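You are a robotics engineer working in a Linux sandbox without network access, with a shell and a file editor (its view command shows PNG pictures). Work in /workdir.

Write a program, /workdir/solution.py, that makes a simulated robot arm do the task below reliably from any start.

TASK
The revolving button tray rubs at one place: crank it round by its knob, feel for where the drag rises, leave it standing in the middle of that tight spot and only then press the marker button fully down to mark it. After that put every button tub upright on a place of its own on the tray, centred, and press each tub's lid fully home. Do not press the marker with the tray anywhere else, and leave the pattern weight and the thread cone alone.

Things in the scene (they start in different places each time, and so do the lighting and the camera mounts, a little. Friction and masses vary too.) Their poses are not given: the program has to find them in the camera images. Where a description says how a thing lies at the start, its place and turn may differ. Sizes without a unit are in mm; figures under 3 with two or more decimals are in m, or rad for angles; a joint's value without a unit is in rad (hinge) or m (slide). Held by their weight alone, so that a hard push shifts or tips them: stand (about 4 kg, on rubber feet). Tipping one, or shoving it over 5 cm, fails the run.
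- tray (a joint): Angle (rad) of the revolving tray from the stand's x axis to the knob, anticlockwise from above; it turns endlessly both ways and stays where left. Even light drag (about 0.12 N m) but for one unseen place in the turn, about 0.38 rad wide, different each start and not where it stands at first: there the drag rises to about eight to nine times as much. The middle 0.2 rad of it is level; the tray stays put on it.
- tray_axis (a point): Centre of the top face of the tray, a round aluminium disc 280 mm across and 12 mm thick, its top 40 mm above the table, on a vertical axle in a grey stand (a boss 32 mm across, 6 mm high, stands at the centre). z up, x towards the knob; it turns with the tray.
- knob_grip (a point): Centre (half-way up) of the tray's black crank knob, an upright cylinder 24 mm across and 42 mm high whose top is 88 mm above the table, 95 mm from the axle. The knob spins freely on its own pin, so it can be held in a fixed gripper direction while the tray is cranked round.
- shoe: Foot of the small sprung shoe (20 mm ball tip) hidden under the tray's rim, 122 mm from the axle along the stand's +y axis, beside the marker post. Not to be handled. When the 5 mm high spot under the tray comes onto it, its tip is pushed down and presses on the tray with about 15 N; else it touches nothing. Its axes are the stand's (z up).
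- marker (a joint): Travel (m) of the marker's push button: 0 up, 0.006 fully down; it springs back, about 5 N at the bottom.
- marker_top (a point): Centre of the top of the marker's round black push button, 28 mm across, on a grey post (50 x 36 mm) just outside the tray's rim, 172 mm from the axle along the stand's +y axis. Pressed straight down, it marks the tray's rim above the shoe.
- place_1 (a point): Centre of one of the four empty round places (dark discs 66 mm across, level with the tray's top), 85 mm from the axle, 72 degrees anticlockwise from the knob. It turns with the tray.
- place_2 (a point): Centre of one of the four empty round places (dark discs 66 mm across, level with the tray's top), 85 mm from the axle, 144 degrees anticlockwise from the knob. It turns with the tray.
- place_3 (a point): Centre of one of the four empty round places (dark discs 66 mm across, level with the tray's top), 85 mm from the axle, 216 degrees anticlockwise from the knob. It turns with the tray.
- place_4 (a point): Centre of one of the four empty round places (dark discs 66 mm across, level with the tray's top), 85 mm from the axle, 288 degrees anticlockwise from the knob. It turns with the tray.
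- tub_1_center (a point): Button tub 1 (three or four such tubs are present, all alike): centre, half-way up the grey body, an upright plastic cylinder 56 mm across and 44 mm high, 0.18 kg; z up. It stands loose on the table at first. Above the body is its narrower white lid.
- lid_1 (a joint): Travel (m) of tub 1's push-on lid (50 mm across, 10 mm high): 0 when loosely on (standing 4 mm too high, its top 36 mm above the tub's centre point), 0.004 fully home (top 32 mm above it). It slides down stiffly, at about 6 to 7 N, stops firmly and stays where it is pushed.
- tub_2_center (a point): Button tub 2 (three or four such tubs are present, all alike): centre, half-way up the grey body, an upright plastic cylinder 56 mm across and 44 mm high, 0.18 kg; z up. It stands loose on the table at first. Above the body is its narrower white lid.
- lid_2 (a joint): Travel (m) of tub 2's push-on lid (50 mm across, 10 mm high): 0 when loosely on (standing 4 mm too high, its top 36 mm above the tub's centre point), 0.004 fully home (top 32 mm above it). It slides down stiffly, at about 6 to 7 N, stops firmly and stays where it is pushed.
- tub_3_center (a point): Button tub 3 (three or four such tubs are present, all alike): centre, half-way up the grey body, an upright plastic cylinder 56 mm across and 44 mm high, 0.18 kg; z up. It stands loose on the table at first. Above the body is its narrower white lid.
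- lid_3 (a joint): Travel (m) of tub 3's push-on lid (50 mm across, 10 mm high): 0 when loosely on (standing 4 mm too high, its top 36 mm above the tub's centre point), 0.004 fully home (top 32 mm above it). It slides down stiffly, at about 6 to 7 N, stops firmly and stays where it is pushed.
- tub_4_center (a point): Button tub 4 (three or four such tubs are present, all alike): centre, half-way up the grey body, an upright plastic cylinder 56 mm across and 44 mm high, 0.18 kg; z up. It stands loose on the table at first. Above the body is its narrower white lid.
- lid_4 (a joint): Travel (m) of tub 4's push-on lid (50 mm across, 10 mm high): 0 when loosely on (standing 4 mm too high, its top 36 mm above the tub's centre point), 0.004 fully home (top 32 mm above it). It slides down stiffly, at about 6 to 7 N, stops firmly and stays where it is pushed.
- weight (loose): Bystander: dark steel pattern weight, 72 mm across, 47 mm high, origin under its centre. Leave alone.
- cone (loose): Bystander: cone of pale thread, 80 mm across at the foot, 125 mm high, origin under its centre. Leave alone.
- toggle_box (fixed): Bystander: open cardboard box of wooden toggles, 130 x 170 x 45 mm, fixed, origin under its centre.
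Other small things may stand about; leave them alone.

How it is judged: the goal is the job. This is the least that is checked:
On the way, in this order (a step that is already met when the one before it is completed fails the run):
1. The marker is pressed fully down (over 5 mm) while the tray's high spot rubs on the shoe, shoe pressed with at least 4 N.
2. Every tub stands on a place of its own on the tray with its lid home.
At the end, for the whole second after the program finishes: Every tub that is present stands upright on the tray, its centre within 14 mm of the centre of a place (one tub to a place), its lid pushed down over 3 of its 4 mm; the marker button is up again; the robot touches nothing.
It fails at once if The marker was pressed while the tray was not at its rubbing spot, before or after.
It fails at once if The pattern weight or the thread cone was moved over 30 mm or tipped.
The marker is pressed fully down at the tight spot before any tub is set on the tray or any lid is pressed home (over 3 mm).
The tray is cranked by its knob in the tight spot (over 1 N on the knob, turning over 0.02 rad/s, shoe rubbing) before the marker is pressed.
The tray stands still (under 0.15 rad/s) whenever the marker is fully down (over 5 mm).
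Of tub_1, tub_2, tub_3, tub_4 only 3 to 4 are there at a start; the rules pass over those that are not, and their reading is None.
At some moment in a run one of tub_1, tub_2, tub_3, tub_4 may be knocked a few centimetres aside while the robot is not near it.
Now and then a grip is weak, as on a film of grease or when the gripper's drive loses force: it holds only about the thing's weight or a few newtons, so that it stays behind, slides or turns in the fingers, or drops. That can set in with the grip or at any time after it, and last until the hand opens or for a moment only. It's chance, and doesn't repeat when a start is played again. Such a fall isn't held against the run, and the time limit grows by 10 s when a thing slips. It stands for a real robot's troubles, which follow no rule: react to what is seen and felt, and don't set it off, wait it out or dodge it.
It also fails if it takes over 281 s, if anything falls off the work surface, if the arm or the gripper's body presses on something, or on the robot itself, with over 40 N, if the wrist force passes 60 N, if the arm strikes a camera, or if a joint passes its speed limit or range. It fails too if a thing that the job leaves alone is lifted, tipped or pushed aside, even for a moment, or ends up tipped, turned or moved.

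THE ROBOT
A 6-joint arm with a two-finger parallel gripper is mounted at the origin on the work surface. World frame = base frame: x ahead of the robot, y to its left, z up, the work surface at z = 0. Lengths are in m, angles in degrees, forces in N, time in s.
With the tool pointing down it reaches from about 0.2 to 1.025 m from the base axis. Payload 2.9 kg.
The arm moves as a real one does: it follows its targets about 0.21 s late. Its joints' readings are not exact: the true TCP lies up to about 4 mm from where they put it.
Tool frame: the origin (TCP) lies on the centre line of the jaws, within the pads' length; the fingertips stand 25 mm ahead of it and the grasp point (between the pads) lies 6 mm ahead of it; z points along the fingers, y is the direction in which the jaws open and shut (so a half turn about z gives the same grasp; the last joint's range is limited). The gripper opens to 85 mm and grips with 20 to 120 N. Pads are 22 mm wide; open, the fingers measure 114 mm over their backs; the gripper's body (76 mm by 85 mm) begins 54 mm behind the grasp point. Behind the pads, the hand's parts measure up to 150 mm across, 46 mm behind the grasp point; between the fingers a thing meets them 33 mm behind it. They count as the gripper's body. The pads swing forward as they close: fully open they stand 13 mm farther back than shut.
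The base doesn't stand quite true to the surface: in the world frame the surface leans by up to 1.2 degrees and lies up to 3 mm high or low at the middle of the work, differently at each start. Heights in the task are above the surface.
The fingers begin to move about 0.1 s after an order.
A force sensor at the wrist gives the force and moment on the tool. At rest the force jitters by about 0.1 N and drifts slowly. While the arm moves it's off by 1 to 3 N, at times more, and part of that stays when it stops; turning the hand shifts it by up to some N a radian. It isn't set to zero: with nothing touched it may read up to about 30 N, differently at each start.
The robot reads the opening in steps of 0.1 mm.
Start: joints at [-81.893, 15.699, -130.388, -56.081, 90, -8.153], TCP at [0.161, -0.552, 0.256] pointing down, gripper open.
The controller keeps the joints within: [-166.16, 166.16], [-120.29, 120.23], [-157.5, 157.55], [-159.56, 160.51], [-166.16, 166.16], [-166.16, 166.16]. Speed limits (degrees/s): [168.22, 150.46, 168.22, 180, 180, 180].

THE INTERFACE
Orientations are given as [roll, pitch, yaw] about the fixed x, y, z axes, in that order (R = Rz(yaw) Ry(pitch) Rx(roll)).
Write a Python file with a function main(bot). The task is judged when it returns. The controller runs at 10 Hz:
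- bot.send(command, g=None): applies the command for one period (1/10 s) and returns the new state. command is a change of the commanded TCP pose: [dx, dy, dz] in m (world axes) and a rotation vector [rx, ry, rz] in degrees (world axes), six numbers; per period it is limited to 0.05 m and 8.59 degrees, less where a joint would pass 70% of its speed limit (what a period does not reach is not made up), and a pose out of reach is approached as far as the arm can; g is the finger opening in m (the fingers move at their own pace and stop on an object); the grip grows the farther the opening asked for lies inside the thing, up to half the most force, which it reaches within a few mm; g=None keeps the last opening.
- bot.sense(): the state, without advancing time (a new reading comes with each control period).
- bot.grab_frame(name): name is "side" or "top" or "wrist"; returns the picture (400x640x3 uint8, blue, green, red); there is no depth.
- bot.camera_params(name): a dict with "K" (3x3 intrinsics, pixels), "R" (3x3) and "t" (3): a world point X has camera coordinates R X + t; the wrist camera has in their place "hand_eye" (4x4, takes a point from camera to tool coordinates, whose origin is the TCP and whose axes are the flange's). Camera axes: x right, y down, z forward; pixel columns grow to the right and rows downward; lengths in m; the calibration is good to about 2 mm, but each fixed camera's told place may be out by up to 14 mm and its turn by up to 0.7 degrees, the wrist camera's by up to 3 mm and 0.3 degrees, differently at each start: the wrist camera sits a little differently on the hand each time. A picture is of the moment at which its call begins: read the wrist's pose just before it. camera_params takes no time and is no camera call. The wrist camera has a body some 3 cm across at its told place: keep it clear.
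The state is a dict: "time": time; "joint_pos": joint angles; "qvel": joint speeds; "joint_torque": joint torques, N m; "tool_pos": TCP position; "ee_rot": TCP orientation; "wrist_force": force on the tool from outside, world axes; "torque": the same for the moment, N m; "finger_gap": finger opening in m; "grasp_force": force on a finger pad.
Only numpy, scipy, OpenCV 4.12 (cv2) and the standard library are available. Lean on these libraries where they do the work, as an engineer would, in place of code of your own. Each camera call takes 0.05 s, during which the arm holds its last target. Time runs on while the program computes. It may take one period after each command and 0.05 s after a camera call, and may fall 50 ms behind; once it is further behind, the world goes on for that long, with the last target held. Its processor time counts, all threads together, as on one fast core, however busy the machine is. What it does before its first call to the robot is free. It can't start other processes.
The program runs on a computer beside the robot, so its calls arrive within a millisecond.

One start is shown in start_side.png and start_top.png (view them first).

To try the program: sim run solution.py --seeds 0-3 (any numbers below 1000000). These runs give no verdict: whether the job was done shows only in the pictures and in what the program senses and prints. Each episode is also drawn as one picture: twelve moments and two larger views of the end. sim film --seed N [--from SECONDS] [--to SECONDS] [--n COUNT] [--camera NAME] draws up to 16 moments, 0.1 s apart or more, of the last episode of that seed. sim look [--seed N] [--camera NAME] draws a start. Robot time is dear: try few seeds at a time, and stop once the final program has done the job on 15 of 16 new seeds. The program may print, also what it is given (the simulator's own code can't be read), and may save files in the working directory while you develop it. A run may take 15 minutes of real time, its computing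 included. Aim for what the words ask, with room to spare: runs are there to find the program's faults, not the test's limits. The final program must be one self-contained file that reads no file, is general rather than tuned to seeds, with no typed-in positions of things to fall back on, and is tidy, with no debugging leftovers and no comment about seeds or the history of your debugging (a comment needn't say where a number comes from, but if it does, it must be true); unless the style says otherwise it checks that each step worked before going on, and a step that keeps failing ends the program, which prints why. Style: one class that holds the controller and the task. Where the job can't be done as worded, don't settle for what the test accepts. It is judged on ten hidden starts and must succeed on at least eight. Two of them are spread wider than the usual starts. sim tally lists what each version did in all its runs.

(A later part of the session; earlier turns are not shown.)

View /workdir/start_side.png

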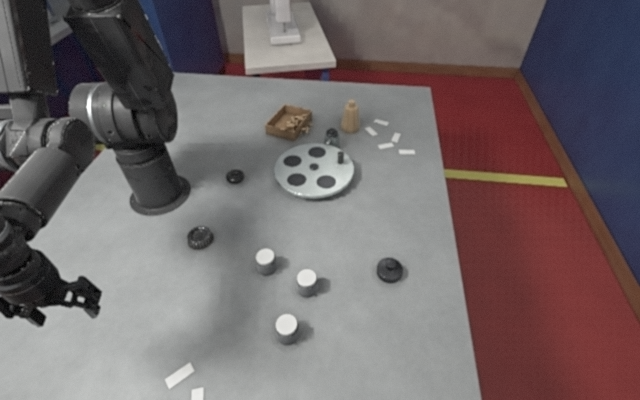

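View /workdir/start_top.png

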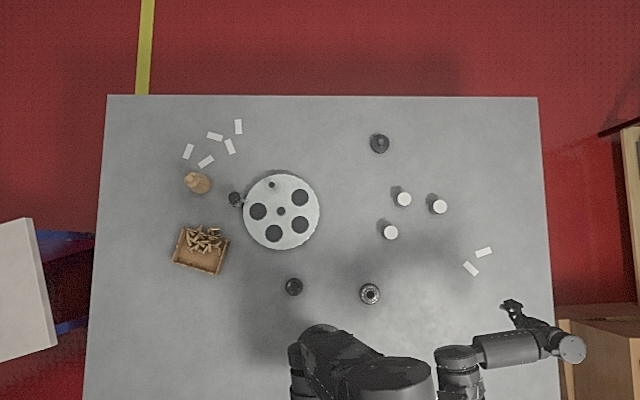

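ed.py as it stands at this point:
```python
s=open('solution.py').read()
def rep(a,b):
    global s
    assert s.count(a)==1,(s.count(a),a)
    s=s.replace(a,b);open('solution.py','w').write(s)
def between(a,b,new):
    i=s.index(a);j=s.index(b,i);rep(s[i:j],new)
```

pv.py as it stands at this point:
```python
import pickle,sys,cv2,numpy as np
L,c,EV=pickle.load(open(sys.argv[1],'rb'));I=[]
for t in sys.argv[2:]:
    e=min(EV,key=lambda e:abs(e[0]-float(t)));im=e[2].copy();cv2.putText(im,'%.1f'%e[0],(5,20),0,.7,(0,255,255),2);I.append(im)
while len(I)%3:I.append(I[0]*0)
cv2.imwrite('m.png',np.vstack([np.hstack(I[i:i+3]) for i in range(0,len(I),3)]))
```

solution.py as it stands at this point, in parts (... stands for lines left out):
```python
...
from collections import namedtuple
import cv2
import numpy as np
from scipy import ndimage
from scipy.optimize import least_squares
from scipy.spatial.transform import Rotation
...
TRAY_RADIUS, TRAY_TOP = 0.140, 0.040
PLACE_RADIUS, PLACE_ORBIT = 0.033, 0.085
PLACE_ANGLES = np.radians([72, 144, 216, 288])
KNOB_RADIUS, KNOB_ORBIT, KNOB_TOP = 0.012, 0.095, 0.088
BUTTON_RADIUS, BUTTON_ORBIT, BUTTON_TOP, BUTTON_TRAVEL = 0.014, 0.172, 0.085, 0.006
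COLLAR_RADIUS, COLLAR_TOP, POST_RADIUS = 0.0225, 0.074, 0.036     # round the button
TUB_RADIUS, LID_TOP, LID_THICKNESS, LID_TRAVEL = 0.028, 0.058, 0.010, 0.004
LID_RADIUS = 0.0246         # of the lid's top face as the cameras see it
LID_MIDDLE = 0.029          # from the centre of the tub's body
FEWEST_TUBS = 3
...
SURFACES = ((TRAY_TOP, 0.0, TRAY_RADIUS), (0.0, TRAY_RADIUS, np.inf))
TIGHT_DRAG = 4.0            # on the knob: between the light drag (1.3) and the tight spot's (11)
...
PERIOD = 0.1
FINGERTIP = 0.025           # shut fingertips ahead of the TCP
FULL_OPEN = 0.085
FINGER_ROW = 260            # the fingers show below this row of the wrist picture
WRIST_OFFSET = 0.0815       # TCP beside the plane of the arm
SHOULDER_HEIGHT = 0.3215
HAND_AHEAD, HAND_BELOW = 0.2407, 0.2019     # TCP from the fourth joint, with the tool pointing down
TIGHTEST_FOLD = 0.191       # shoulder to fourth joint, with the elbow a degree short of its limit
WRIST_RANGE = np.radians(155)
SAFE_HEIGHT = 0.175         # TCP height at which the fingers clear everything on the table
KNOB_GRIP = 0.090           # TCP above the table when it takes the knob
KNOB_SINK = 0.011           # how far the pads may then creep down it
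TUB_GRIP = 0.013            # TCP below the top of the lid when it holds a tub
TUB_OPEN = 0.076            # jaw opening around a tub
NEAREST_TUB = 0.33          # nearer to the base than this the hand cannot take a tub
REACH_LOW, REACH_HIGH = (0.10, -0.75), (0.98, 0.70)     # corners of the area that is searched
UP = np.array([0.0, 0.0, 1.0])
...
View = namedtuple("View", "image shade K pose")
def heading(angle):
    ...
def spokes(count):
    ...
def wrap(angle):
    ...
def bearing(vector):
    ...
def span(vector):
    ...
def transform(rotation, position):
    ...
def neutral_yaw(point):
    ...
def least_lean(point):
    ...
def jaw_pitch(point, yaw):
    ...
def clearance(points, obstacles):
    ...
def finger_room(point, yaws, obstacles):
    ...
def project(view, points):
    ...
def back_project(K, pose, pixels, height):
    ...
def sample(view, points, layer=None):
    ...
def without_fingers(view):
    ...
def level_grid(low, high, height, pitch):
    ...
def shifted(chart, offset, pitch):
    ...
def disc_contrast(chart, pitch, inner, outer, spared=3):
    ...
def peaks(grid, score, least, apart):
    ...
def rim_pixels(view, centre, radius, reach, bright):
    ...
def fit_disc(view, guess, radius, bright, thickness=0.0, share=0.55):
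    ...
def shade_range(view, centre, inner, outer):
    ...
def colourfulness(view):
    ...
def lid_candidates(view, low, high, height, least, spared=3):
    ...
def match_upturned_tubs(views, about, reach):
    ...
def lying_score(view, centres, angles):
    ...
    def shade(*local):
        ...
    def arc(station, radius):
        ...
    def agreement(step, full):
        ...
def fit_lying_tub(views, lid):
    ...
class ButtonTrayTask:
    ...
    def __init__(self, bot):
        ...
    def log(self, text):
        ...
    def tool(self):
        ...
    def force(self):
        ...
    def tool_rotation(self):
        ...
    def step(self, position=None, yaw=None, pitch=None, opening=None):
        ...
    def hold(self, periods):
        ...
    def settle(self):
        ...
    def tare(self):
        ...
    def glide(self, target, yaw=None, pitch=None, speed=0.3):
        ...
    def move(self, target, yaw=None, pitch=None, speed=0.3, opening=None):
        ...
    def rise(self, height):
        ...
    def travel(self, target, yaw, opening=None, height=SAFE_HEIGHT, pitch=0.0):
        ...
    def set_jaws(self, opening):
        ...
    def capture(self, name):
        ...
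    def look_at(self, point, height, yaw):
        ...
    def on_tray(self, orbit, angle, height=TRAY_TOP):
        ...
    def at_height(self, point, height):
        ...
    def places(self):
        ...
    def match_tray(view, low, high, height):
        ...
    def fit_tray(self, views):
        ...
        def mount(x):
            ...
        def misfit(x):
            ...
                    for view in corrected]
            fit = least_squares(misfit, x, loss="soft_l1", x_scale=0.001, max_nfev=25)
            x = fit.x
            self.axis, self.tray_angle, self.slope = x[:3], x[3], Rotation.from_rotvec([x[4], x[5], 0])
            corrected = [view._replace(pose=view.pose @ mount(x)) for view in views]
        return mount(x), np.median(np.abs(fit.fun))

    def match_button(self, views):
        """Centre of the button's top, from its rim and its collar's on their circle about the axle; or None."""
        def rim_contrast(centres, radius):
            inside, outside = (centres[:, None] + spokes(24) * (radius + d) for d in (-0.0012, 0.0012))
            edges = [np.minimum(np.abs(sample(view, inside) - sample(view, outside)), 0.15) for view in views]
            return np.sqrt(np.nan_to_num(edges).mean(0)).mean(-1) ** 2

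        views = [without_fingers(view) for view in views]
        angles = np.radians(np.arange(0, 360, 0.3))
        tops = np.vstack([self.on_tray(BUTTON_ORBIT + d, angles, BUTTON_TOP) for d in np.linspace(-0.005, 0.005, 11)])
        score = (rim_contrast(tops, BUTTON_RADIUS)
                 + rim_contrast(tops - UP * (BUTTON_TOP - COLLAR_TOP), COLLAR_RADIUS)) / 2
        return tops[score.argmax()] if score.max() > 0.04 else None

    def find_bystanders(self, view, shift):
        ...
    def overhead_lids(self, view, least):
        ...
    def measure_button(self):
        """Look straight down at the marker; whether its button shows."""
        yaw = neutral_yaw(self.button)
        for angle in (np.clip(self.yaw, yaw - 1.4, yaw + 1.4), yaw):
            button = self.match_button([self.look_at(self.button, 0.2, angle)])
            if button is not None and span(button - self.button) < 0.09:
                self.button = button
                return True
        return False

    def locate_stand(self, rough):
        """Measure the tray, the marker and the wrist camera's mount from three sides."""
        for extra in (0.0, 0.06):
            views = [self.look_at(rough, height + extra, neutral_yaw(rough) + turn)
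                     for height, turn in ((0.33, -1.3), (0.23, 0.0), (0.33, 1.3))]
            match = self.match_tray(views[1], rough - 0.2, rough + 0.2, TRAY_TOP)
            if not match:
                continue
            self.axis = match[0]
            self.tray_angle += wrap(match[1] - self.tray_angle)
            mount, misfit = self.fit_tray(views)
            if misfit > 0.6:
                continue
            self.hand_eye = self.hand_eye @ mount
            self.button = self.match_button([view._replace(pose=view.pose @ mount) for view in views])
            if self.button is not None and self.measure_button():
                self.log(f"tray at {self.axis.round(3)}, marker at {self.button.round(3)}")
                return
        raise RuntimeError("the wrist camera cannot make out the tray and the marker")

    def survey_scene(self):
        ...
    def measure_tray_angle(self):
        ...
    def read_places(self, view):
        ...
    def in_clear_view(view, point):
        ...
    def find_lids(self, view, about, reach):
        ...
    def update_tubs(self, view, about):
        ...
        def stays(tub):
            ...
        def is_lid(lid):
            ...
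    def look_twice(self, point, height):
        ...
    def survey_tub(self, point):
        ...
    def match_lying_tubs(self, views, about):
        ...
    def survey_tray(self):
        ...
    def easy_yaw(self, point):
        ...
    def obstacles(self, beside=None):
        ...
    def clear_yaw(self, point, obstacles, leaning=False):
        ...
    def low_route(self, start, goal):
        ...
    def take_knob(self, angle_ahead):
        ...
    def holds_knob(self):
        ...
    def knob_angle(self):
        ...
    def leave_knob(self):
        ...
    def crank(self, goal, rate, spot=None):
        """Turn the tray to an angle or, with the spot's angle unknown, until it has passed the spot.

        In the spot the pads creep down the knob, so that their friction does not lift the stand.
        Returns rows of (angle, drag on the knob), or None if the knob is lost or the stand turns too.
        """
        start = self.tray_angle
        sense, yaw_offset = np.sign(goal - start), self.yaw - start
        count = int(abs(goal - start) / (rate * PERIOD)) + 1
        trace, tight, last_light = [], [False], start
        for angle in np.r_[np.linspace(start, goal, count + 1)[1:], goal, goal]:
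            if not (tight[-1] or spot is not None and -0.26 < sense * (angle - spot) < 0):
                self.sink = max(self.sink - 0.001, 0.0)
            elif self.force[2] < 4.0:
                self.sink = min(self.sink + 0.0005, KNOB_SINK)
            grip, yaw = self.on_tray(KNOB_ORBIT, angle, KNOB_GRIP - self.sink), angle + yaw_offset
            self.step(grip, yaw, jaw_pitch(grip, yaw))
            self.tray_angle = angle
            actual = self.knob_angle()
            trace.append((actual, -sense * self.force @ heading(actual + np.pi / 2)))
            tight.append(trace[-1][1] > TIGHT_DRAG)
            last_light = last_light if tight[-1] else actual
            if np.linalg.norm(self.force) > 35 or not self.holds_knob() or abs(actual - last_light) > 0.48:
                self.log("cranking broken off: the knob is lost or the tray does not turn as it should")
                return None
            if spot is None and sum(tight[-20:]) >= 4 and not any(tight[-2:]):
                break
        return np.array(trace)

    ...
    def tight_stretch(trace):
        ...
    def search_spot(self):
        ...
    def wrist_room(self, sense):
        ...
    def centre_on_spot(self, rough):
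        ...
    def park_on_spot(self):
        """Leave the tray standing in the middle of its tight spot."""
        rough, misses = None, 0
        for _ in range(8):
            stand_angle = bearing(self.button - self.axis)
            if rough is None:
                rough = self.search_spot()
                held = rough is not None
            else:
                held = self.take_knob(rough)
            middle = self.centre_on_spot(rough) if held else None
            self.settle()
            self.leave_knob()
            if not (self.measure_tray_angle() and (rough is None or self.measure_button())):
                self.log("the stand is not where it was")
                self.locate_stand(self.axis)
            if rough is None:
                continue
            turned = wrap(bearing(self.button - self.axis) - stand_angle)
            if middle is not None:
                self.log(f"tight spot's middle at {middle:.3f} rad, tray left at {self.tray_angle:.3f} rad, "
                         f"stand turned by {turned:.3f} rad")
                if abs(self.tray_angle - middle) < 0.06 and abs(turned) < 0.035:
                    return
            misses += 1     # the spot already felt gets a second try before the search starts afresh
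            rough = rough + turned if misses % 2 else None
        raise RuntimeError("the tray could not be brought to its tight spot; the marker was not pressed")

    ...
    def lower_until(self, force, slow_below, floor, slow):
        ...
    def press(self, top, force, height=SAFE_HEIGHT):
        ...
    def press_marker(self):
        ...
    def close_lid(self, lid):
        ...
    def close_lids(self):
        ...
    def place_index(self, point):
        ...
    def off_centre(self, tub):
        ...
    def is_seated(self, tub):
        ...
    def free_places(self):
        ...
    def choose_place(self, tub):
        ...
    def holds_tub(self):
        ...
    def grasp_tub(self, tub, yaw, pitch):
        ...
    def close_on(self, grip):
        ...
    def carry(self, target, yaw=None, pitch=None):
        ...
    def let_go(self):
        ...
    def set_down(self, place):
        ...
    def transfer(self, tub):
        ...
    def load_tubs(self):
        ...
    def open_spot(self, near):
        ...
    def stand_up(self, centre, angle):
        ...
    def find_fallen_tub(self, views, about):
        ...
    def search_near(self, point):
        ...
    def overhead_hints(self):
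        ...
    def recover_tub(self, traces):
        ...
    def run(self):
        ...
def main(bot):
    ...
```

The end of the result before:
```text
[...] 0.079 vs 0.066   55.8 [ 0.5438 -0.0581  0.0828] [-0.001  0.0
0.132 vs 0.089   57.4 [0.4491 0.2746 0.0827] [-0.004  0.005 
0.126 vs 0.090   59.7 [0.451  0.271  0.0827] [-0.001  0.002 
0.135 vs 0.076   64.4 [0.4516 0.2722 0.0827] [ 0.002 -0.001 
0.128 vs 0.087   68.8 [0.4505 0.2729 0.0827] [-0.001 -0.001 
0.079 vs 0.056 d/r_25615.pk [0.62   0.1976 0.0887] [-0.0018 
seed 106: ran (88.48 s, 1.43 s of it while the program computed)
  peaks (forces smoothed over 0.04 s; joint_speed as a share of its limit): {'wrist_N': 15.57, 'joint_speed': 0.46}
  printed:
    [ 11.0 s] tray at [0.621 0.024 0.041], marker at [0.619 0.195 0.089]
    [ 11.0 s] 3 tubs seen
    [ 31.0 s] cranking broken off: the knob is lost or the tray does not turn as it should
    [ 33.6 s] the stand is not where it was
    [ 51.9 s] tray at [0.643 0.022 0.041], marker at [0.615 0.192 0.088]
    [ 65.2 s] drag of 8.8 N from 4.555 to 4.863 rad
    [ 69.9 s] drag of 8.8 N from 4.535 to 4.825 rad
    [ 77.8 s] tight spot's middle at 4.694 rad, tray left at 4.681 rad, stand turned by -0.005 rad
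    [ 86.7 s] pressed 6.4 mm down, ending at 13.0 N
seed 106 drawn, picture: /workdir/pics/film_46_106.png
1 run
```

```bash
cd /workdir; python3 - <<'E'
from ed import rep,between
rep("def match_button(self, views):","def match_button(self, views, least):");rep("score.max() > 0.04 else","score.max() > least else")
rep("0.2, angle)])","0.2, angle)], 0.07)");rep("for view in views])\n            if self.button","for view in views], 0.04)\n            if self.button")
rep("last_light) > 0.48","last_light) > 0.43")
s=open('ta.py').read()
s=s.replace("        return tops[score.argmax()] if","        self.log('%.3f vs %.3f %s'%(score.max(),score[span(tops-tops[score.argmax()])>.012].max(),tops[score.argmax()]))\n        return tops[score.argmax()] if").replace("            if misfit > 0.6:","            print(match,misfit)\n            if misfit > 0.6:").replace("                self.locate_stand(self.axis)\n","                self.locate_stand(self.axis);raise RuntimeError('test over')\n")
open('ta.py','w').write(s+open('dbg_tail.py').read())
E
sim run ta.py --seeds 106; python3 pv.py d/r_25615.pk 38 40 42.5
```

View /workdir/m.png

```text
seed 106: ran (53.9 s, 1.55 s of it while the program computed)
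  peaks (forces smoothed over 0.04 s; joint_speed as a share of its limit): {'wrist_N': 15.88, 'joint_speed': 0.46}
  printed:
    (array([0.617, 0.022, 0.04 ]), np.float64(0.6283185307179586)) 0.16537688277144802
    [  8.8 s] 0.079 vs 0.052 [0.6209 0.1976 0.0888]
    [ 10.9 s] 0.126 vs 0.085 [0.6182 0.1956 0.0887]
    [ 10.9 s] tray at [0.621 0.024 0.041], marker at [0.618 0.196 0.089]
    [ 10.9 s] 3 tubs seen
    [ 18.7 s]    take_knob  -> True gap 0.0237 gf 5.6
    [ 30.9 s] cranking broken off: the knob is lost or the tray does not turn as it should
    [ 30.9 s]    search_spot  -> None gap 0.0237 gf 7.3
    [ 33.5 s] the stand is not where it was
    (array([0.6404, 0.0193, 0.04  ]), np.float64(-1.6231562043547265)) 0.1881018602242178
    [ 49.5 s] 0.119 vs 0.064 [0.6187 0.1887 0.0877]
    [ 52.1 s] 0.119 vs 0.075 [0.6156 0.1913 0.0876]
    [ 52.1 s] tray at [0.643 0.022 0.041], marker at [0.616 0.191 0.088]
    [ 52.1 s] stopped: test over
    d/r_25615.pk
seed 106 drawn, picture: /workdir/pics/film_47_106.png
1 run
```

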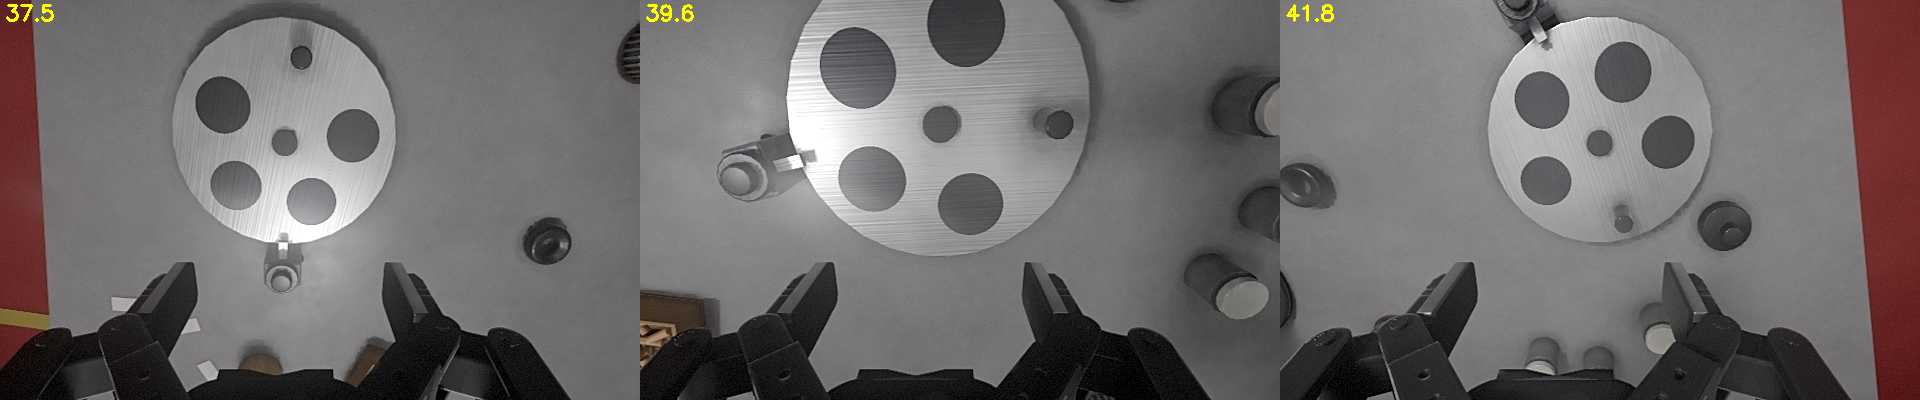

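```bash
cd /workdir; sed -i 's/match = self.match_tray(views\[1\], rough/match = self.match_tray(views[0], rough/' solution.py; python3 -m pyflakes solution.py 2>&1 | head; awk 'length>120' solution.py; wc -l solution.py; sed -n '/def read_places/,$p' solution.py
```

```text
1131 solution.py
    def read_places(self, view):
        """Which places a view of the whole tray shows empty. Corrects the tray's angle from them."""
        vacant, errors = np.zeros(4, bool), []
        for index, place in enumerate(self.places()):
            seen = fit_disc(view, place, PLACE_RADIUS, False)
            if seen is None:
                continue
            low, middle, high = shade_range(view, seen, 0.005, PLACE_RADIUS - 0.004)
            around = shade_range(view, seen, PLACE_RADIUS + 0.003, PLACE_RADIUS + 0.008)[1]
            if high - low < 0.45 and middle < around - 0.2 and high < around:
                vacant[index] = True
                errors.append(wrap(bearing(seen - self.axis) - bearing(place - self.axis)))
        if errors:
            self.tray_angle += np.median(errors)
        return vacant

    @staticmethod
    def in_clear_view(view, point):
        """Whether a point is well inside the wrist picture and above the fingers in it."""
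        column, row = project(view, point)
        return 90 < column < 550 and 45 < row < FINGER_ROW - 32

    def find_lids(self, view, about, reach):
        """Lids of upright tubs, on the table or on the tray, within reach of a point."""
        lids = []
        for surface, nearest, farthest in SURFACES:
            height = surface + LID_TOP
            level = self.at_height(about, height)[2]
            for guess in lid_candidates(view, about - reach, about + reach, level, 0.1, spared=7)[:14]:
                lid = fit_disc(view, self.at_height(guess, height), LID_RADIUS, True, LID_THICKNESS)
                if (lid is not None and nearest <= span(lid - self.axis) < farthest
                        and all(span(lid - other) > 0.04 for other in lids)):
                    lids.append(lid)
        return lids

    def update_tubs(self, view, about):
        """Bring the list of tubs up to date with a view.

        A tub is struck off when it ought to show and does not; a seated one only once its place is empty.
        """
        def stays(tub):
            if any(span(tub - lid) < 0.045 for lid in seen):
                return False
            if self.is_seated(tub):
                return not self.vacant[self.place_index(tub)]
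            return span(tub - about) > TRAY_RADIUS or not self.in_clear_view(view, tub)

        def is_lid(lid):
            low, middle, high = shade_range(view, lid, 0.003, LID_RADIUS - 0.004)
            too_wide = fit_disc(view, lid, TUB_RADIUS - 0.0004, True, share=0.75) is not None
            return high - low < 0.4 and middle > np.median(view.shade[:FINGER_ROW]) - 0.1 and not too_wide

        seen = list(filter(is_lid, self.find_lids(view, about, 0.25)))
        for lid in seen:
            self.vacant &= span(self.places() - lid) > 0.04
        self.tubs = seen + list(filter(stays, self.tubs))

    def look_twice(self, point, height):
        """Views of a point from two sides, the second taken only if it is asked for."""
        yaw = self.easy_yaw(point)
        yield self.look_at(point, height, yaw)
        yield self.look_at(point, height + 0.04, yaw - np.copysign(1.5, yaw - neutral_yaw(point)))

    def survey_tub(self, point):
        """Look for an upright tub near a point; its index in the list, or None."""
        for view in self.look_twice(point, 0.22):
            self.update_tubs(view, point)
            distances = [span(tub - point) for tub in self.tubs]
            if min(distances, default=np.inf) < 0.07:
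                return int(np.argmin(distances))
        return None

    def match_lying_tubs(self, views, about):
        """Fits of a lying tub, the best first, to the narrow white bands that the last view shows."""
        pitch, fits = 0.003, []
        for surface, nearest, farthest in SURFACES:
            grid = level_grid(about - 0.24, about + 0.24, self.at_height(about, surface + 0.05)[2], pitch)
            chart = np.nan_to_num(sample(views[-1], grid), nan=np.median(views[-1].shade))
            bands = ndimage.gaussian_filter(np.minimum(ndimage.white_tophat(chart, 9), 0.4), 2.5)
            bands *= chart > np.median(views[-1].shade[:FINGER_ROW])
            guesses = [point for point in peaks(grid, bands, 0.08, 0.035)
                       if nearest <= span(point - self.axis) < farthest and span(point) > NEAREST_TUB
                       and all(span(point - centre) > radius + 0.01 for centre, radius in self.obstacles())]
            fits += [fit_lying_tub(views, self.at_height(point, surface + TUB_RADIUS)) for point in guesses[:10]]
        return sorted(fits, key=lambda fit: -fit[0])

    def survey_tray(self):
        """Look at the tray, and closer at any place that shows neither empty nor with a tub."""
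        view = self.look_at(self.axis + UP * LID_TOP, 0.32, self.easy_yaw(self.axis))
        self.vacant = self.read_places(view)
        self.update_tubs(view, self.axis)
        for place in self.places()[~self.vacant]:
            if all(span(place - tub) > 0.06 for tub in self.tubs):
                self.survey_tub(place + UP * LID_TOP)

    # ---------------------------------------------------------------- planning

    def easy_yaw(self, point):
        """The yaw nearest to the present one that is comfortable anywhere near a point."""
        neutral = neutral_yaw(point)
        return np.clip(self.yaw, neutral - 2.0, neutral + 2.0)

    def obstacles(self, beside=None):
        """Circles round what the low hand must not touch; that includes the tray beside a table point."""
        knob = self.on_tray(KNOB_ORBIT, self.tray_angle)
        rim = [(self.axis, TRAY_RADIUS)] if beside is not None and span(beside - self.axis) > TRAY_RADIUS else []
        return (self.bystanders + rim + [(self.button, POST_RADIUS), (knob, KNOB_RADIUS)]
                + [(tub, TUB_RADIUS) for tub in self.tubs])

    def clear_yaw(self, point, obstacles, leaning=False):
        """Yaw that gives the fingers room beside a point, with little turning.

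        A hand that has to lean with a tub also wants its jaws across the plane of the arm.
        """
        turns = np.radians(np.arange(-120, 121, 4))
        yaws = neutral_yaw(point) + turns
        room = finger_room(point, yaws, obstacles)
        awkward = 0.02 * turns ** 2 if leaning else 0.002 * np.abs(yaws - self.yaw)
        return yaws[np.argmax(np.minimum(room, 0.045) + 5 * np.minimum(room, 0.018) - awkward)]

    def low_route(self, start, goal):
        """Waypoints of the shortest way, with at most one bend, between the obstacles; or None."""
        middle = (start + goal) / 2
        bends = np.vstack([goal, level_grid(middle - 0.24, middle + 0.24, 0.0, 0.015).reshape(-1, 3)])
        clear = (span(bends) >= min(span(goal), 0.44)) & (span(bends) < 0.85)
        for centre, radius in self.obstacles():
            needed = min(radius + 0.06, span(start - centre) - 0.002, span(goal - centre) - 0.002)
            for end in (start, goal):
                leg, offset = (bends - end)[:, :2], (centre - end)[:2]
                share = np.clip(leg @ offset / (span(leg) ** 2 + 1e-12), 0, 1)
                clear &= span(share[:, None] * leg - offset) >= needed
        if clear[0]:
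            return [goal]
        bends = bends[clear]
        return [bends[np.argmin(span(bends - start) + span(bends - goal))], goal] if len(bends) else None

    # ---------------------------------------------------------------- the tight spot

    def take_knob(self, angle_ahead):
        """Hold the knob lightly, pads square to its travel, with room to turn to the given angle.

        The pads push the knob round; the light grip lets it creep on them instead of binding.
        """
        grip, above = (self.on_tray(KNOB_ORBIT, self.tray_angle, z) for z in (KNOB_GRIP, KNOB_TOP + 0.04))
        yaws = self.tray_angle + np.pi * (np.arange(-2, 3) - np.round(self.tray_angle / np.pi))
        yaws = yaws[np.abs(yaws - neutral_yaw(above)) < WRIST_RANGE]
        yaw = yaws[np.abs(yaws + angle_ahead - self.tray_angle - neutral_yaw(self.axis)).argmin()]
        self.travel(above, yaw, 0.055, pitch=jaw_pitch(grip, yaw))
        self.move(grip, speed=0.08)
        self.sink = 0.0
        self.step(opening=0.032)
        self.tare()
        for opening in np.arange(0.025, 0.020, -0.0002):
            self.step(opening=opening)
            if self.state["grasp_force"] > 2.0 and self.state["finger_gap"] < 2 * KNOB_RADIUS + 0.0005:
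                self.step(opening=opening + 0.0004)
                break
        self.hold(2)
        return self.holds_knob()

    def holds_knob(self):
        return abs(self.state["finger_gap"] - 2 * KNOB_RADIUS) < 0.003

    def knob_angle(self):
        """The tray's angle from the measured place of the hand on the knob."""
        return self.tray_angle + wrap(bearing(self.tool - self.on_tray(0.0, 0.0, KNOB_GRIP)) - self.tray_angle)

    def leave_knob(self):
        self.set_jaws(0.045)
        self.rise(SAFE_HEIGHT)

    def crank(self, goal, rate, spot=None):
        """Turn the tray to an angle or, with the spot's angle unknown, until it has passed the spot.

        In the spot the pads creep down the knob, so that their friction does not lift the stand.
        Returns rows of (angle, drag on the knob), or None if the knob is lost or the stand turns too.
        """
        start = self.tray_angle
        sense, yaw_offset = np.sign(goal - start), self.yaw - start
        count = int(abs(goal - start) / (rate * PERIOD)) + 1
        trace, tight, last_light = [], [False], start
        for angle in np.r_[np.linspace(start, goal, count + 1)[1:], goal, goal]:
            if not (tight[-1] or spot is not None and -0.26 < sense * (angle - spot) < 0):
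                self.sink = max(self.sink - 0.001, 0.0)
            elif self.force[2] < 4.0:
                self.sink = min(self.sink + 0.0005, KNOB_SINK)
            grip, yaw = self.on_tray(KNOB_ORBIT, angle, KNOB_GRIP - self.sink), angle + yaw_offset
            self.step(grip, yaw, jaw_pitch(grip, yaw))
            self.tray_angle = angle
            actual = self.knob_angle()
            trace.append((actual, -sense * self.force @ heading(actual + np.pi / 2)))
            tight.append(trace[-1][1] > TIGHT_DRAG)
            last_light = last_light if tight[-1] else actual
            if np.linalg.norm(self.force) > 35 or not self.holds_knob() or abs(actual - last_light) > 0.43:
                self.log("cranking broken off: the knob is lost or the tray does not turn as it should")
                return None
            if spot is None and sum(tight[-20:]) >= 4 and not any(tight[-2:]):
                break
        return np.array(trace)

    @staticmethod
    def tight_stretch(trace):
        """First angle, last angle and drag of the longest stretch of high drag, or None."""
        if trace is None:
            return None
        drag = ndimage.median_filter(trace[:, 1], 3)
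        if np.sum(drag > TIGHT_DRAG) < 3:
            return None
        level = np.median(drag[drag > TIGHT_DRAG])
        runs, _ = ndimage.label(drag > 0.55 * level)
        angles = trace[runs == 1 + np.bincount(runs)[1:].argmax(), 0]
        return angles.min(), angles.max(), level

    def search_spot(self):
        """Crank on as far as the wrist allows; the rough middle of the tight spot, or None."""
        if not self.take_knob(self.tray_angle + 2 * np.pi):
            return None
        goal = self.tray_angle + self.wrist_room(1)
        stretch = self.tight_stretch(self.crank(goal, 0.35))
        return np.mean(stretch[:2]) if stretch else None

    def wrist_room(self, sense):
        """How far the hand can go on turning with the tray in a sense (1 or -1)."""
        swing = np.arcsin(KNOB_ORBIT / span(self.axis))
        return WRIST_RANGE - swing - sense * (self.yaw - neutral_yaw(self.axis))

    def centre_on_spot(self, rough):
        """Feel across the tight spot both ways and stop in its middle; that angle, or None."""
        low, high = rough - 0.34, rough + 0.38
        if high - self.tray_angle > self.wrist_room(1) or self.tray_angle - low > self.wrist_room(-1):
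            self.leave_knob()
            if not self.take_knob(rough):
                return None
        if self.crank(high, 0.3, rough) is None:
            return None
        ends = []
        for goal in (low, high):
            stretch = self.tight_stretch(self.crank(goal, 0.16, rough))
            if not stretch or not 0.15 < stretch[1] - stretch[0] < 0.39:
                self.log("the tight spot was not felt again")
                return None
            self.log("drag of {2:.1f} N from {0:.3f} to {1:.3f} rad".format(*stretch))
            ends += stretch[:2]
        middle = np.mean(ends)
        trace = self.crank(middle, 0.16, middle)
        if trace is None or np.median(trace[-7:, 1]) < TIGHT_DRAG:
            return None
        self.settle()
        for _ in range(2):      # under load the arm stops a little short
            short = self.knob_angle() - middle
            if short > 0.01 and self.crank(self.tray_angle - short, 0.1, middle) is None:
                return None
        return middle

    def park_on_spot(self):
        """Leave the tray standing in the middle of its tight spot."""
        rough, misses = None, 0
        for _ in range(8):
            stand_angle = bearing(self.button - self.axis)
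            if rough is None:
                rough = self.search_spot()
                held = rough is not None
            else:
                held = self.take_knob(rough)
            middle = self.centre_on_spot(rough) if held else None
            self.settle()
            self.leave_knob()
            if not (self.measure_tray_angle() and (rough is None or self.measure_button())):
                self.log("the stand is not where it was")
                self.locate_stand(self.axis)
            if rough is None:
                continue
            turned = wrap(bearing(self.button - self.axis) - stand_angle)
            if middle is not None:
                self.log(f"tight spot's middle at {middle:.3f} rad, tray left at {self.tray_angle:.3f} rad, "
                         f"stand turned by {turned:.3f} rad")
                if abs(self.tray_angle - middle) < 0.06 and abs(turned) < 0.035:
                    return
            misses += 1     # the spot already felt gets a second try before the search starts afresh
            rough = rough + turned if misses % 2 else None
        raise RuntimeError("the tray could not be brought to its tight spot; the marker was not pressed")

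    # ---------------------------------------------------------------- pressing

    def lower_until(self, force, slow_below, floor, slow):
        """Lower the hand until it meets a force. Returns rows of (height, force) up to then."""
        trace, stride = [(self.tool[2], 0.0)], 0.0
        while trace[-1][1] < force and self.position[2] > floor:
            near = self.position[2] < slow_below or trace[-1][1] > 2.0
            stride = PERIOD * (slow if near else 0.005)
            self.step(self.position - UP * stride)
            trace.append((self.tool[2], self.force[2]))
        self.step(self.position + UP * 1.5 * stride)    # take back what the lagging arm has yet to do
        return np.array(trace)

    def press(self, top, force, height=SAFE_HEIGHT):
        """Push on a top with shut fingers; the travel felt up to a firm stop, or None if there is none."""
        touch = top[2] + FINGERTIP
        others = [(centre, radius) for centre, radius in self.obstacles() if span(centre - top) > 0.02]
        self.travel(np.r_[top[:2], touch + 0.022], self.clear_yaw(top, others), 0.0, height)
        self.move(np.r_[top[:2], touch + 0.011], speed=0.04)
        self.tare()
        trace = self.lower_until(force, touch + 0.001, touch - 0.017, 0.0015)
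        held = self.hold(4)[2]
        felt = trace[np.flatnonzero(trace[:, 1] < 1.0)[-1], 0] - self.tool[2]
        self.log(f"pressed {felt * 1000:.1f} mm down, ending at {held:.1f} N")
        self.move(self.position + UP * 0.025, speed=0.08)
        return felt if trace[-1, 1] >= force else None

    def press_marker(self):
        for force in (9.0, 12.0, 15.0):
            travel = self.press(self.button, force)
            if travel is not None and travel > BUTTON_TRAVEL - 0.0012:
                return
        raise RuntimeError("the marker button does not go fully down")

    def close_lid(self, lid):
        """Home is a firm stop after the full travel, or one that bears over twice the sliding force."""
        height = lid[2] + FINGERTIP + 0.022
        travel = self.press(lid, 11.0, height)
        if travel is None or travel < LID_TRAVEL - 0.001:
            if self.press(lid, 16.0, height) is None:
                raise RuntimeError("a lid does not go fully home")

    def close_lids(self):
        for lid in sorted(filter(self.is_seated, self.tubs), key=self.place_index):
            if not self.closed[self.place_index(lid)]:
                self.close_lid(lid)
                self.closed[self.place_index(lid)] = True

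    # ---------------------------------------------------------------- the tubs

    def place_index(self, point):
        return span(self.places() - point).argmin()

    def off_centre(self, tub):
        return span(self.places() + self.slope.apply(UP * LID_TOP) - tub).min()

    def is_seated(self, tub):
        return self.off_centre(tub) < 0.007

    def free_places(self):
        return [place for place in self.places()[self.vacant]
                if all(span(place - tub) > 0.066 for tub in self.tubs)]

    def choose_place(self, tub):
        """The nearest free place for a tub on the tray; else fill from the back, shunning the marker."""
        free = sorted(self.free_places(), key=lambda place: -span(place - self.button))
        if not free:
            raise RuntimeError("no place on the tray is free")
        if span(tub - self.axis) < TRAY_RADIUS:
            return min(free, key=lambda place: span(place - tub))
        needed = max(self.tub_count - sum(map(self.is_seated, self.tubs)), 1)
        return max(free[:needed], key=lambda place: span(place - tub))

    def holds_tub(self):
        return 0.044 < self.state["finger_gap"] < 0.064

    def grasp_tub(self, tub, yaw, pitch):
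        """Check where the tub is from just above it and close on its body; whether it is held."""
        self.travel(tub + UP * 0.05, yaw, FULL_OPEN, pitch=pitch)
        self.tare()
        view = self.capture("wrist")
        near = [lid for lid in self.find_lids(view, tub, 0.06) if span(lid - tub) < 0.012]
        if not near:        # in the hand's shadow only part of the rim may show
            inside, outside = (sample(view, tub + spokes(48) * (LID_RADIUS + d)) for d in (-0.003, 0.003))
            if np.mean(np.abs(inside - outside) > 0.06) < 0.4:
                return False
        return self.close_on((near[0] if near else tub) - UP * TUB_GRIP)

    def close_on(self, grip):
        """Come down round a tub and grip it; whether it is held."""
        self.move(grip + UP * 0.043, opening=TUB_OPEN)
        for pose in self.glide(grip, speed=0.06):
            self.step(*pose)
            if np.linalg.norm(self.force) > 8:
                self.step(self.tool + UP * 0.005)
                return False
        self.settle()
        self.step(opening=0.062)
        # The pads swing down as they squeeze: take the tub's weight lightly before gripping hard.
        self.set_jaws(2 * TUB_RADIUS - 0.0007)
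        for _ in range(5):
            self.step(self.position + UP * 0.0013)
        self.set_jaws(0.04)
        return self.holds_tub()

    def carry(self, target, yaw=None, pitch=None):
        """Move the held tub, stopping if the jaws move; whether it is still in the hand."""
        gap = self.state["finger_gap"]
        for pose in self.glide(target, yaw, pitch, speed=0.22):
            self.step(*pose)
            if abs(self.state["finger_gap"] - gap) > 0.003:
                self.hold(3)
                if not self.holds_tub():
                    return False
                self.log("the tub has slid in the fingers")
                self.move(self.position + UP * 0.015)
                return self.carry(target + UP * 0.015, yaw, pitch)
        return self.holds_tub()

    def let_go(self):
        self.set_jaws(TUB_OPEN)
        self.move(self.position + UP * 0.025 - self.rotation.apply(UP) * 0.02, speed=0.1)

    def set_down(self, place):
        """Feel for the tray, from high enough for a tub that has slid, and let go."""
        seat = place + UP * (LID_TOP - TUB_GRIP)
        by_the_lid = self.state["finger_gap"] < 0.052
        if not self.carry(seat + UP * (0.04 if by_the_lid else 0.024)):
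            return False
        self.settle()
        self.tare()
        self.lower_until(3.0, seat[2] + 0.003, seat[2] - 0.009, 0.0025)
        self.let_go()
        return True

    def transfer(self, tub):
        """Take a tub to a free place; whether it stayed in the hand all the way."""
        self.vacant |= span(self.places() - tub) < 0.066
        place = self.choose_place(tub)
        # The elbow folds most at the level at which the fourth joint passes the shoulder.
        ends = [np.r_[point[:2], SHOULDER_HEIGHT - HAND_BELOW - 0.02] for point in (tub, place)]
        leaning = max(map(least_lean, ends)) > 0
        yaws = [self.clear_yaw(tub, self.obstacles(tub), leaning),
                self.clear_yaw(place, self.obstacles(), leaning)]
        if not self.grasp_tub(tub, yaws[0], np.clip(max(map(jaw_pitch, ends, yaws)), 0.0, 0.45)):
            return False
        self.closed[self.place_index(place)] = False
        route = self.low_route(tub, place)
        height = place[2] + LID_TOP - TUB_GRIP + (0.03 if route else 0.095)
        return (self.carry(np.r_[self.position[:2], height])
                and all(self.carry(np.r_[point[:2], self.position[2]], yaws[1]) for point in route or [place])
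                and self.set_down(place))

    def load_tubs(self):
        """Move tubs until each is seen standing centred on a place."""
        for _ in range(12):
            loose = [tub for tub in self.tubs if not self.is_seated(tub)]
            if not loose:
                if len(self.tubs) >= self.tub_count:
                    return
                self.recover_tub([])
                continue
            origin = min(loose, key=lambda tub: span(tub - self.axis))
            index = self.survey_tub(origin)
            if index is None:
                if len(self.tubs) < self.tub_count and not self.search_near(origin):
                    self.log(f"there is no tub at {origin[:2].round(3)} after all")
                    self.tub_count = max(len(self.tubs), FEWEST_TUBS)
            elif not self.is_seated(self.tubs[index]):
                self.tub_count = int(np.clip(len(self.tubs), FEWEST_TUBS, len(PLACE_ANGLES)))
                if self.transfer(self.tubs.pop(index)):
                    self.survey_tray()
                    offsets = [f"{1000 * self.off_centre(tub):.1f}" for tub in self.tubs
                               if span(tub - self.axis) < TRAY_RADIUS]
                    self.log(f"tub set down; those on the tray are {', '.join(offsets)} mm off centre")
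                    traces = []
                else:
                    self.log("the tub is not in the hand")
                    traces = [self.tool, origin]
                    self.let_go()
                if len(self.tubs) < self.tub_count:
                    self.recover_tub(traces)
        raise RuntimeError("the tubs keep failing to reach their places")

    # ---------------------------------------------------------------- dropped and knocked tubs

    def open_spot(self, near):
        """A clear spot of table near a point, and a yaw at which the hand can lie low beside it."""
        spots = level_grid(near - 0.3, near + 0.3, 0.0, 0.02).reshape(-1, 3)
        spots = spots[(span(spots) > 0.48) & (span(spots) < 0.66) & (span(spots - self.axis) < 0.55)]
        yaws = np.array([neutral_yaw(spot) + turn for spot in spots for turn in (-2.0, 2.0)])
        spots = np.repeat(spots, 2, 0)
        hand = spots[:, None] - heading(yaws)[:, None] * np.linspace(-0.02, 0.22, 9)[:, None]
        room = clearance(hand, self.obstacles() + [(self.axis, TRAY_RADIUS)]).min(1)
        best = np.argmax(np.minimum(room, 0.11) - 0.03 * span(spots - near))
        if room[best] < 0.075:
            raise RuntimeError("there is no room to stand a fallen tub up")
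        return self.at_height(spots[best], 0.0), yaws[best]

    def stand_up(self, centre, angle):
        """Stand a lying tub on an open spot, or only lay it there if its sides are hemmed in.

        An upturned tub comes to lie on its side. Returns where to look for the tub next.
        """
        neutral = neutral_yaw(centre)
        turn = wrap(angle - neutral)
        yaws = neutral + np.array([np.clip(turn, -2.8, 2.8), turn - np.copysign(np.pi / 2, turn)])
        by_sides, by_ends = finger_room(centre, yaws, self.obstacles(centre)) > 0.006
        if not (by_sides or by_ends):
            raise RuntimeError("a fallen tub lies where the fingers cannot get round it")
        spot, spot_yaw = self.open_spot(centre)
        self.log("standing a fallen tub up" if by_sides else "moving a fallen tub into the open")
        # The hand first points a little towards the tub's bottom, then swings the lid's end up.
        yaw, pitch, last_pitch, rest = (yaws[0], 0.2, -1.15, 0.034) if by_sides else (yaws[1], 0.0, 0.0, 0.04)
        self.travel(centre + UP * 0.075, yaw, FULL_OPEN, pitch=pitch)
        self.tare()
        if (self.close_on(centre + UP * 0.012)
                and self.carry(np.r_[centre[:2], 0.15])
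                and self.carry(np.r_[spot[:2], 0.15], spot_yaw if by_sides else neutral_yaw(spot), 0.0)
                and self.carry(spot + UP * 0.1, pitch=last_pitch)
                and self.carry(spot + UP * (rest + 0.02))):
            self.settle()
            self.tare()
            self.lower_until(3.0, spot[2] + rest, spot[2] + rest - 0.01, 0.003)
        self.let_go()
        self.rise(SAFE_HEIGHT)
        self.move(self.position, pitch=0.0)
        return self.position

    def find_fallen_tub(self, views, about):
        """Body centre of a lying or upturned tub and the yaw to take it with, confirmed up close; or None."""
        for chosen in (views, views[::-1], views[:1], views[1:]):
            for score, centre, angle in self.match_lying_tubs(chosen, about)[:1]:
                if score > 0.8:
                    close = list(self.look_twice(centre, 0.2))
                    score, centre, angle = fit_lying_tub(close, centre + LID_MIDDLE * heading(angle))
                    if score > 0.77:
                        return centre, angle
        guesses = [guess for guess in match_upturned_tubs(views, about, 0.2)
                   if span(guess - self.axis) > TRAY_RADIUS + 0.02 and span(guess) > NEAREST_TUB
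                   and clearance(guess, self.obstacles()) > 0.02]
        for guess in guesses[:1]:
            for bottom in match_upturned_tubs(list(self.look_twice(guess, 0.2)), guess, 0.05):
                return bottom - UP * 0.026, self.clear_yaw(bottom, self.obstacles(bottom))
        return None

    def search_near(self, point):
        """Look for a missing tub round a point and stand it up if it has fallen; whether it was found."""
        for _ in range(4):
            point, views = self.at_height(point, LID_TOP), []
            for view in self.look_twice(point, 0.3):
                self.update_tubs(view, point)
                if len(self.tubs) >= self.tub_count:
                    return True
                views.append(view)
            fallen = self.find_fallen_tub(views, point)
            if fallen is None:
                return False
            point = self.stand_up(*fallen)
        return False

    def overhead_hints(self):
        """Unexplained white spots in the top camera's picture, with the arm out of the way."""
        aside = np.r_[0.55 * heading(bearing(self.axis) - 1.45)[:2], 0.32]
        self.travel(aside, self.easy_yaw(aside), FULL_OPEN)
        return [spot for spot in self.overhead_lids(self.capture("top"), 0.12)
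                if clearance(spot, self.obstacles()) > 0.02]

    def recover_tub(self, traces):
        """Search for a missing tub where it was last known, then round the tray, then everywhere."""
        self.log("looking for a missing tub")
        if not (any(map(self.search_near, traces + [self.axis]))
                or any(map(self.search_near, self.overhead_hints()[:3]))):
            raise RuntimeError("a tub is nowhere to be found")

    # ---------------------------------------------------------------- the job

    def run(self):
        self.survey_scene()
        self.park_on_spot()
        self.press_marker()
        for _ in range(3):
            self.load_tubs()
            self.close_lids()
            self.survey_tray()
            seated = sum(map(self.is_seated, self.tubs))
            if seated == len(self.tubs) >= self.tub_count:
                self.log(f"done: tight spot marked, {seated} tubs centred on their places, lids home")
                return
        raise RuntimeError(f"only {seated} of {self.tub_count} tubs are seen standing on their places")


def main(bot):
    task = ButtonTrayTask(bot)
    try:
        task.run()
    except RuntimeError as reason:
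        task.log(f"stopped: {reason}")
        task.rise(SAFE_HEIGHT)
        task.settle()
```

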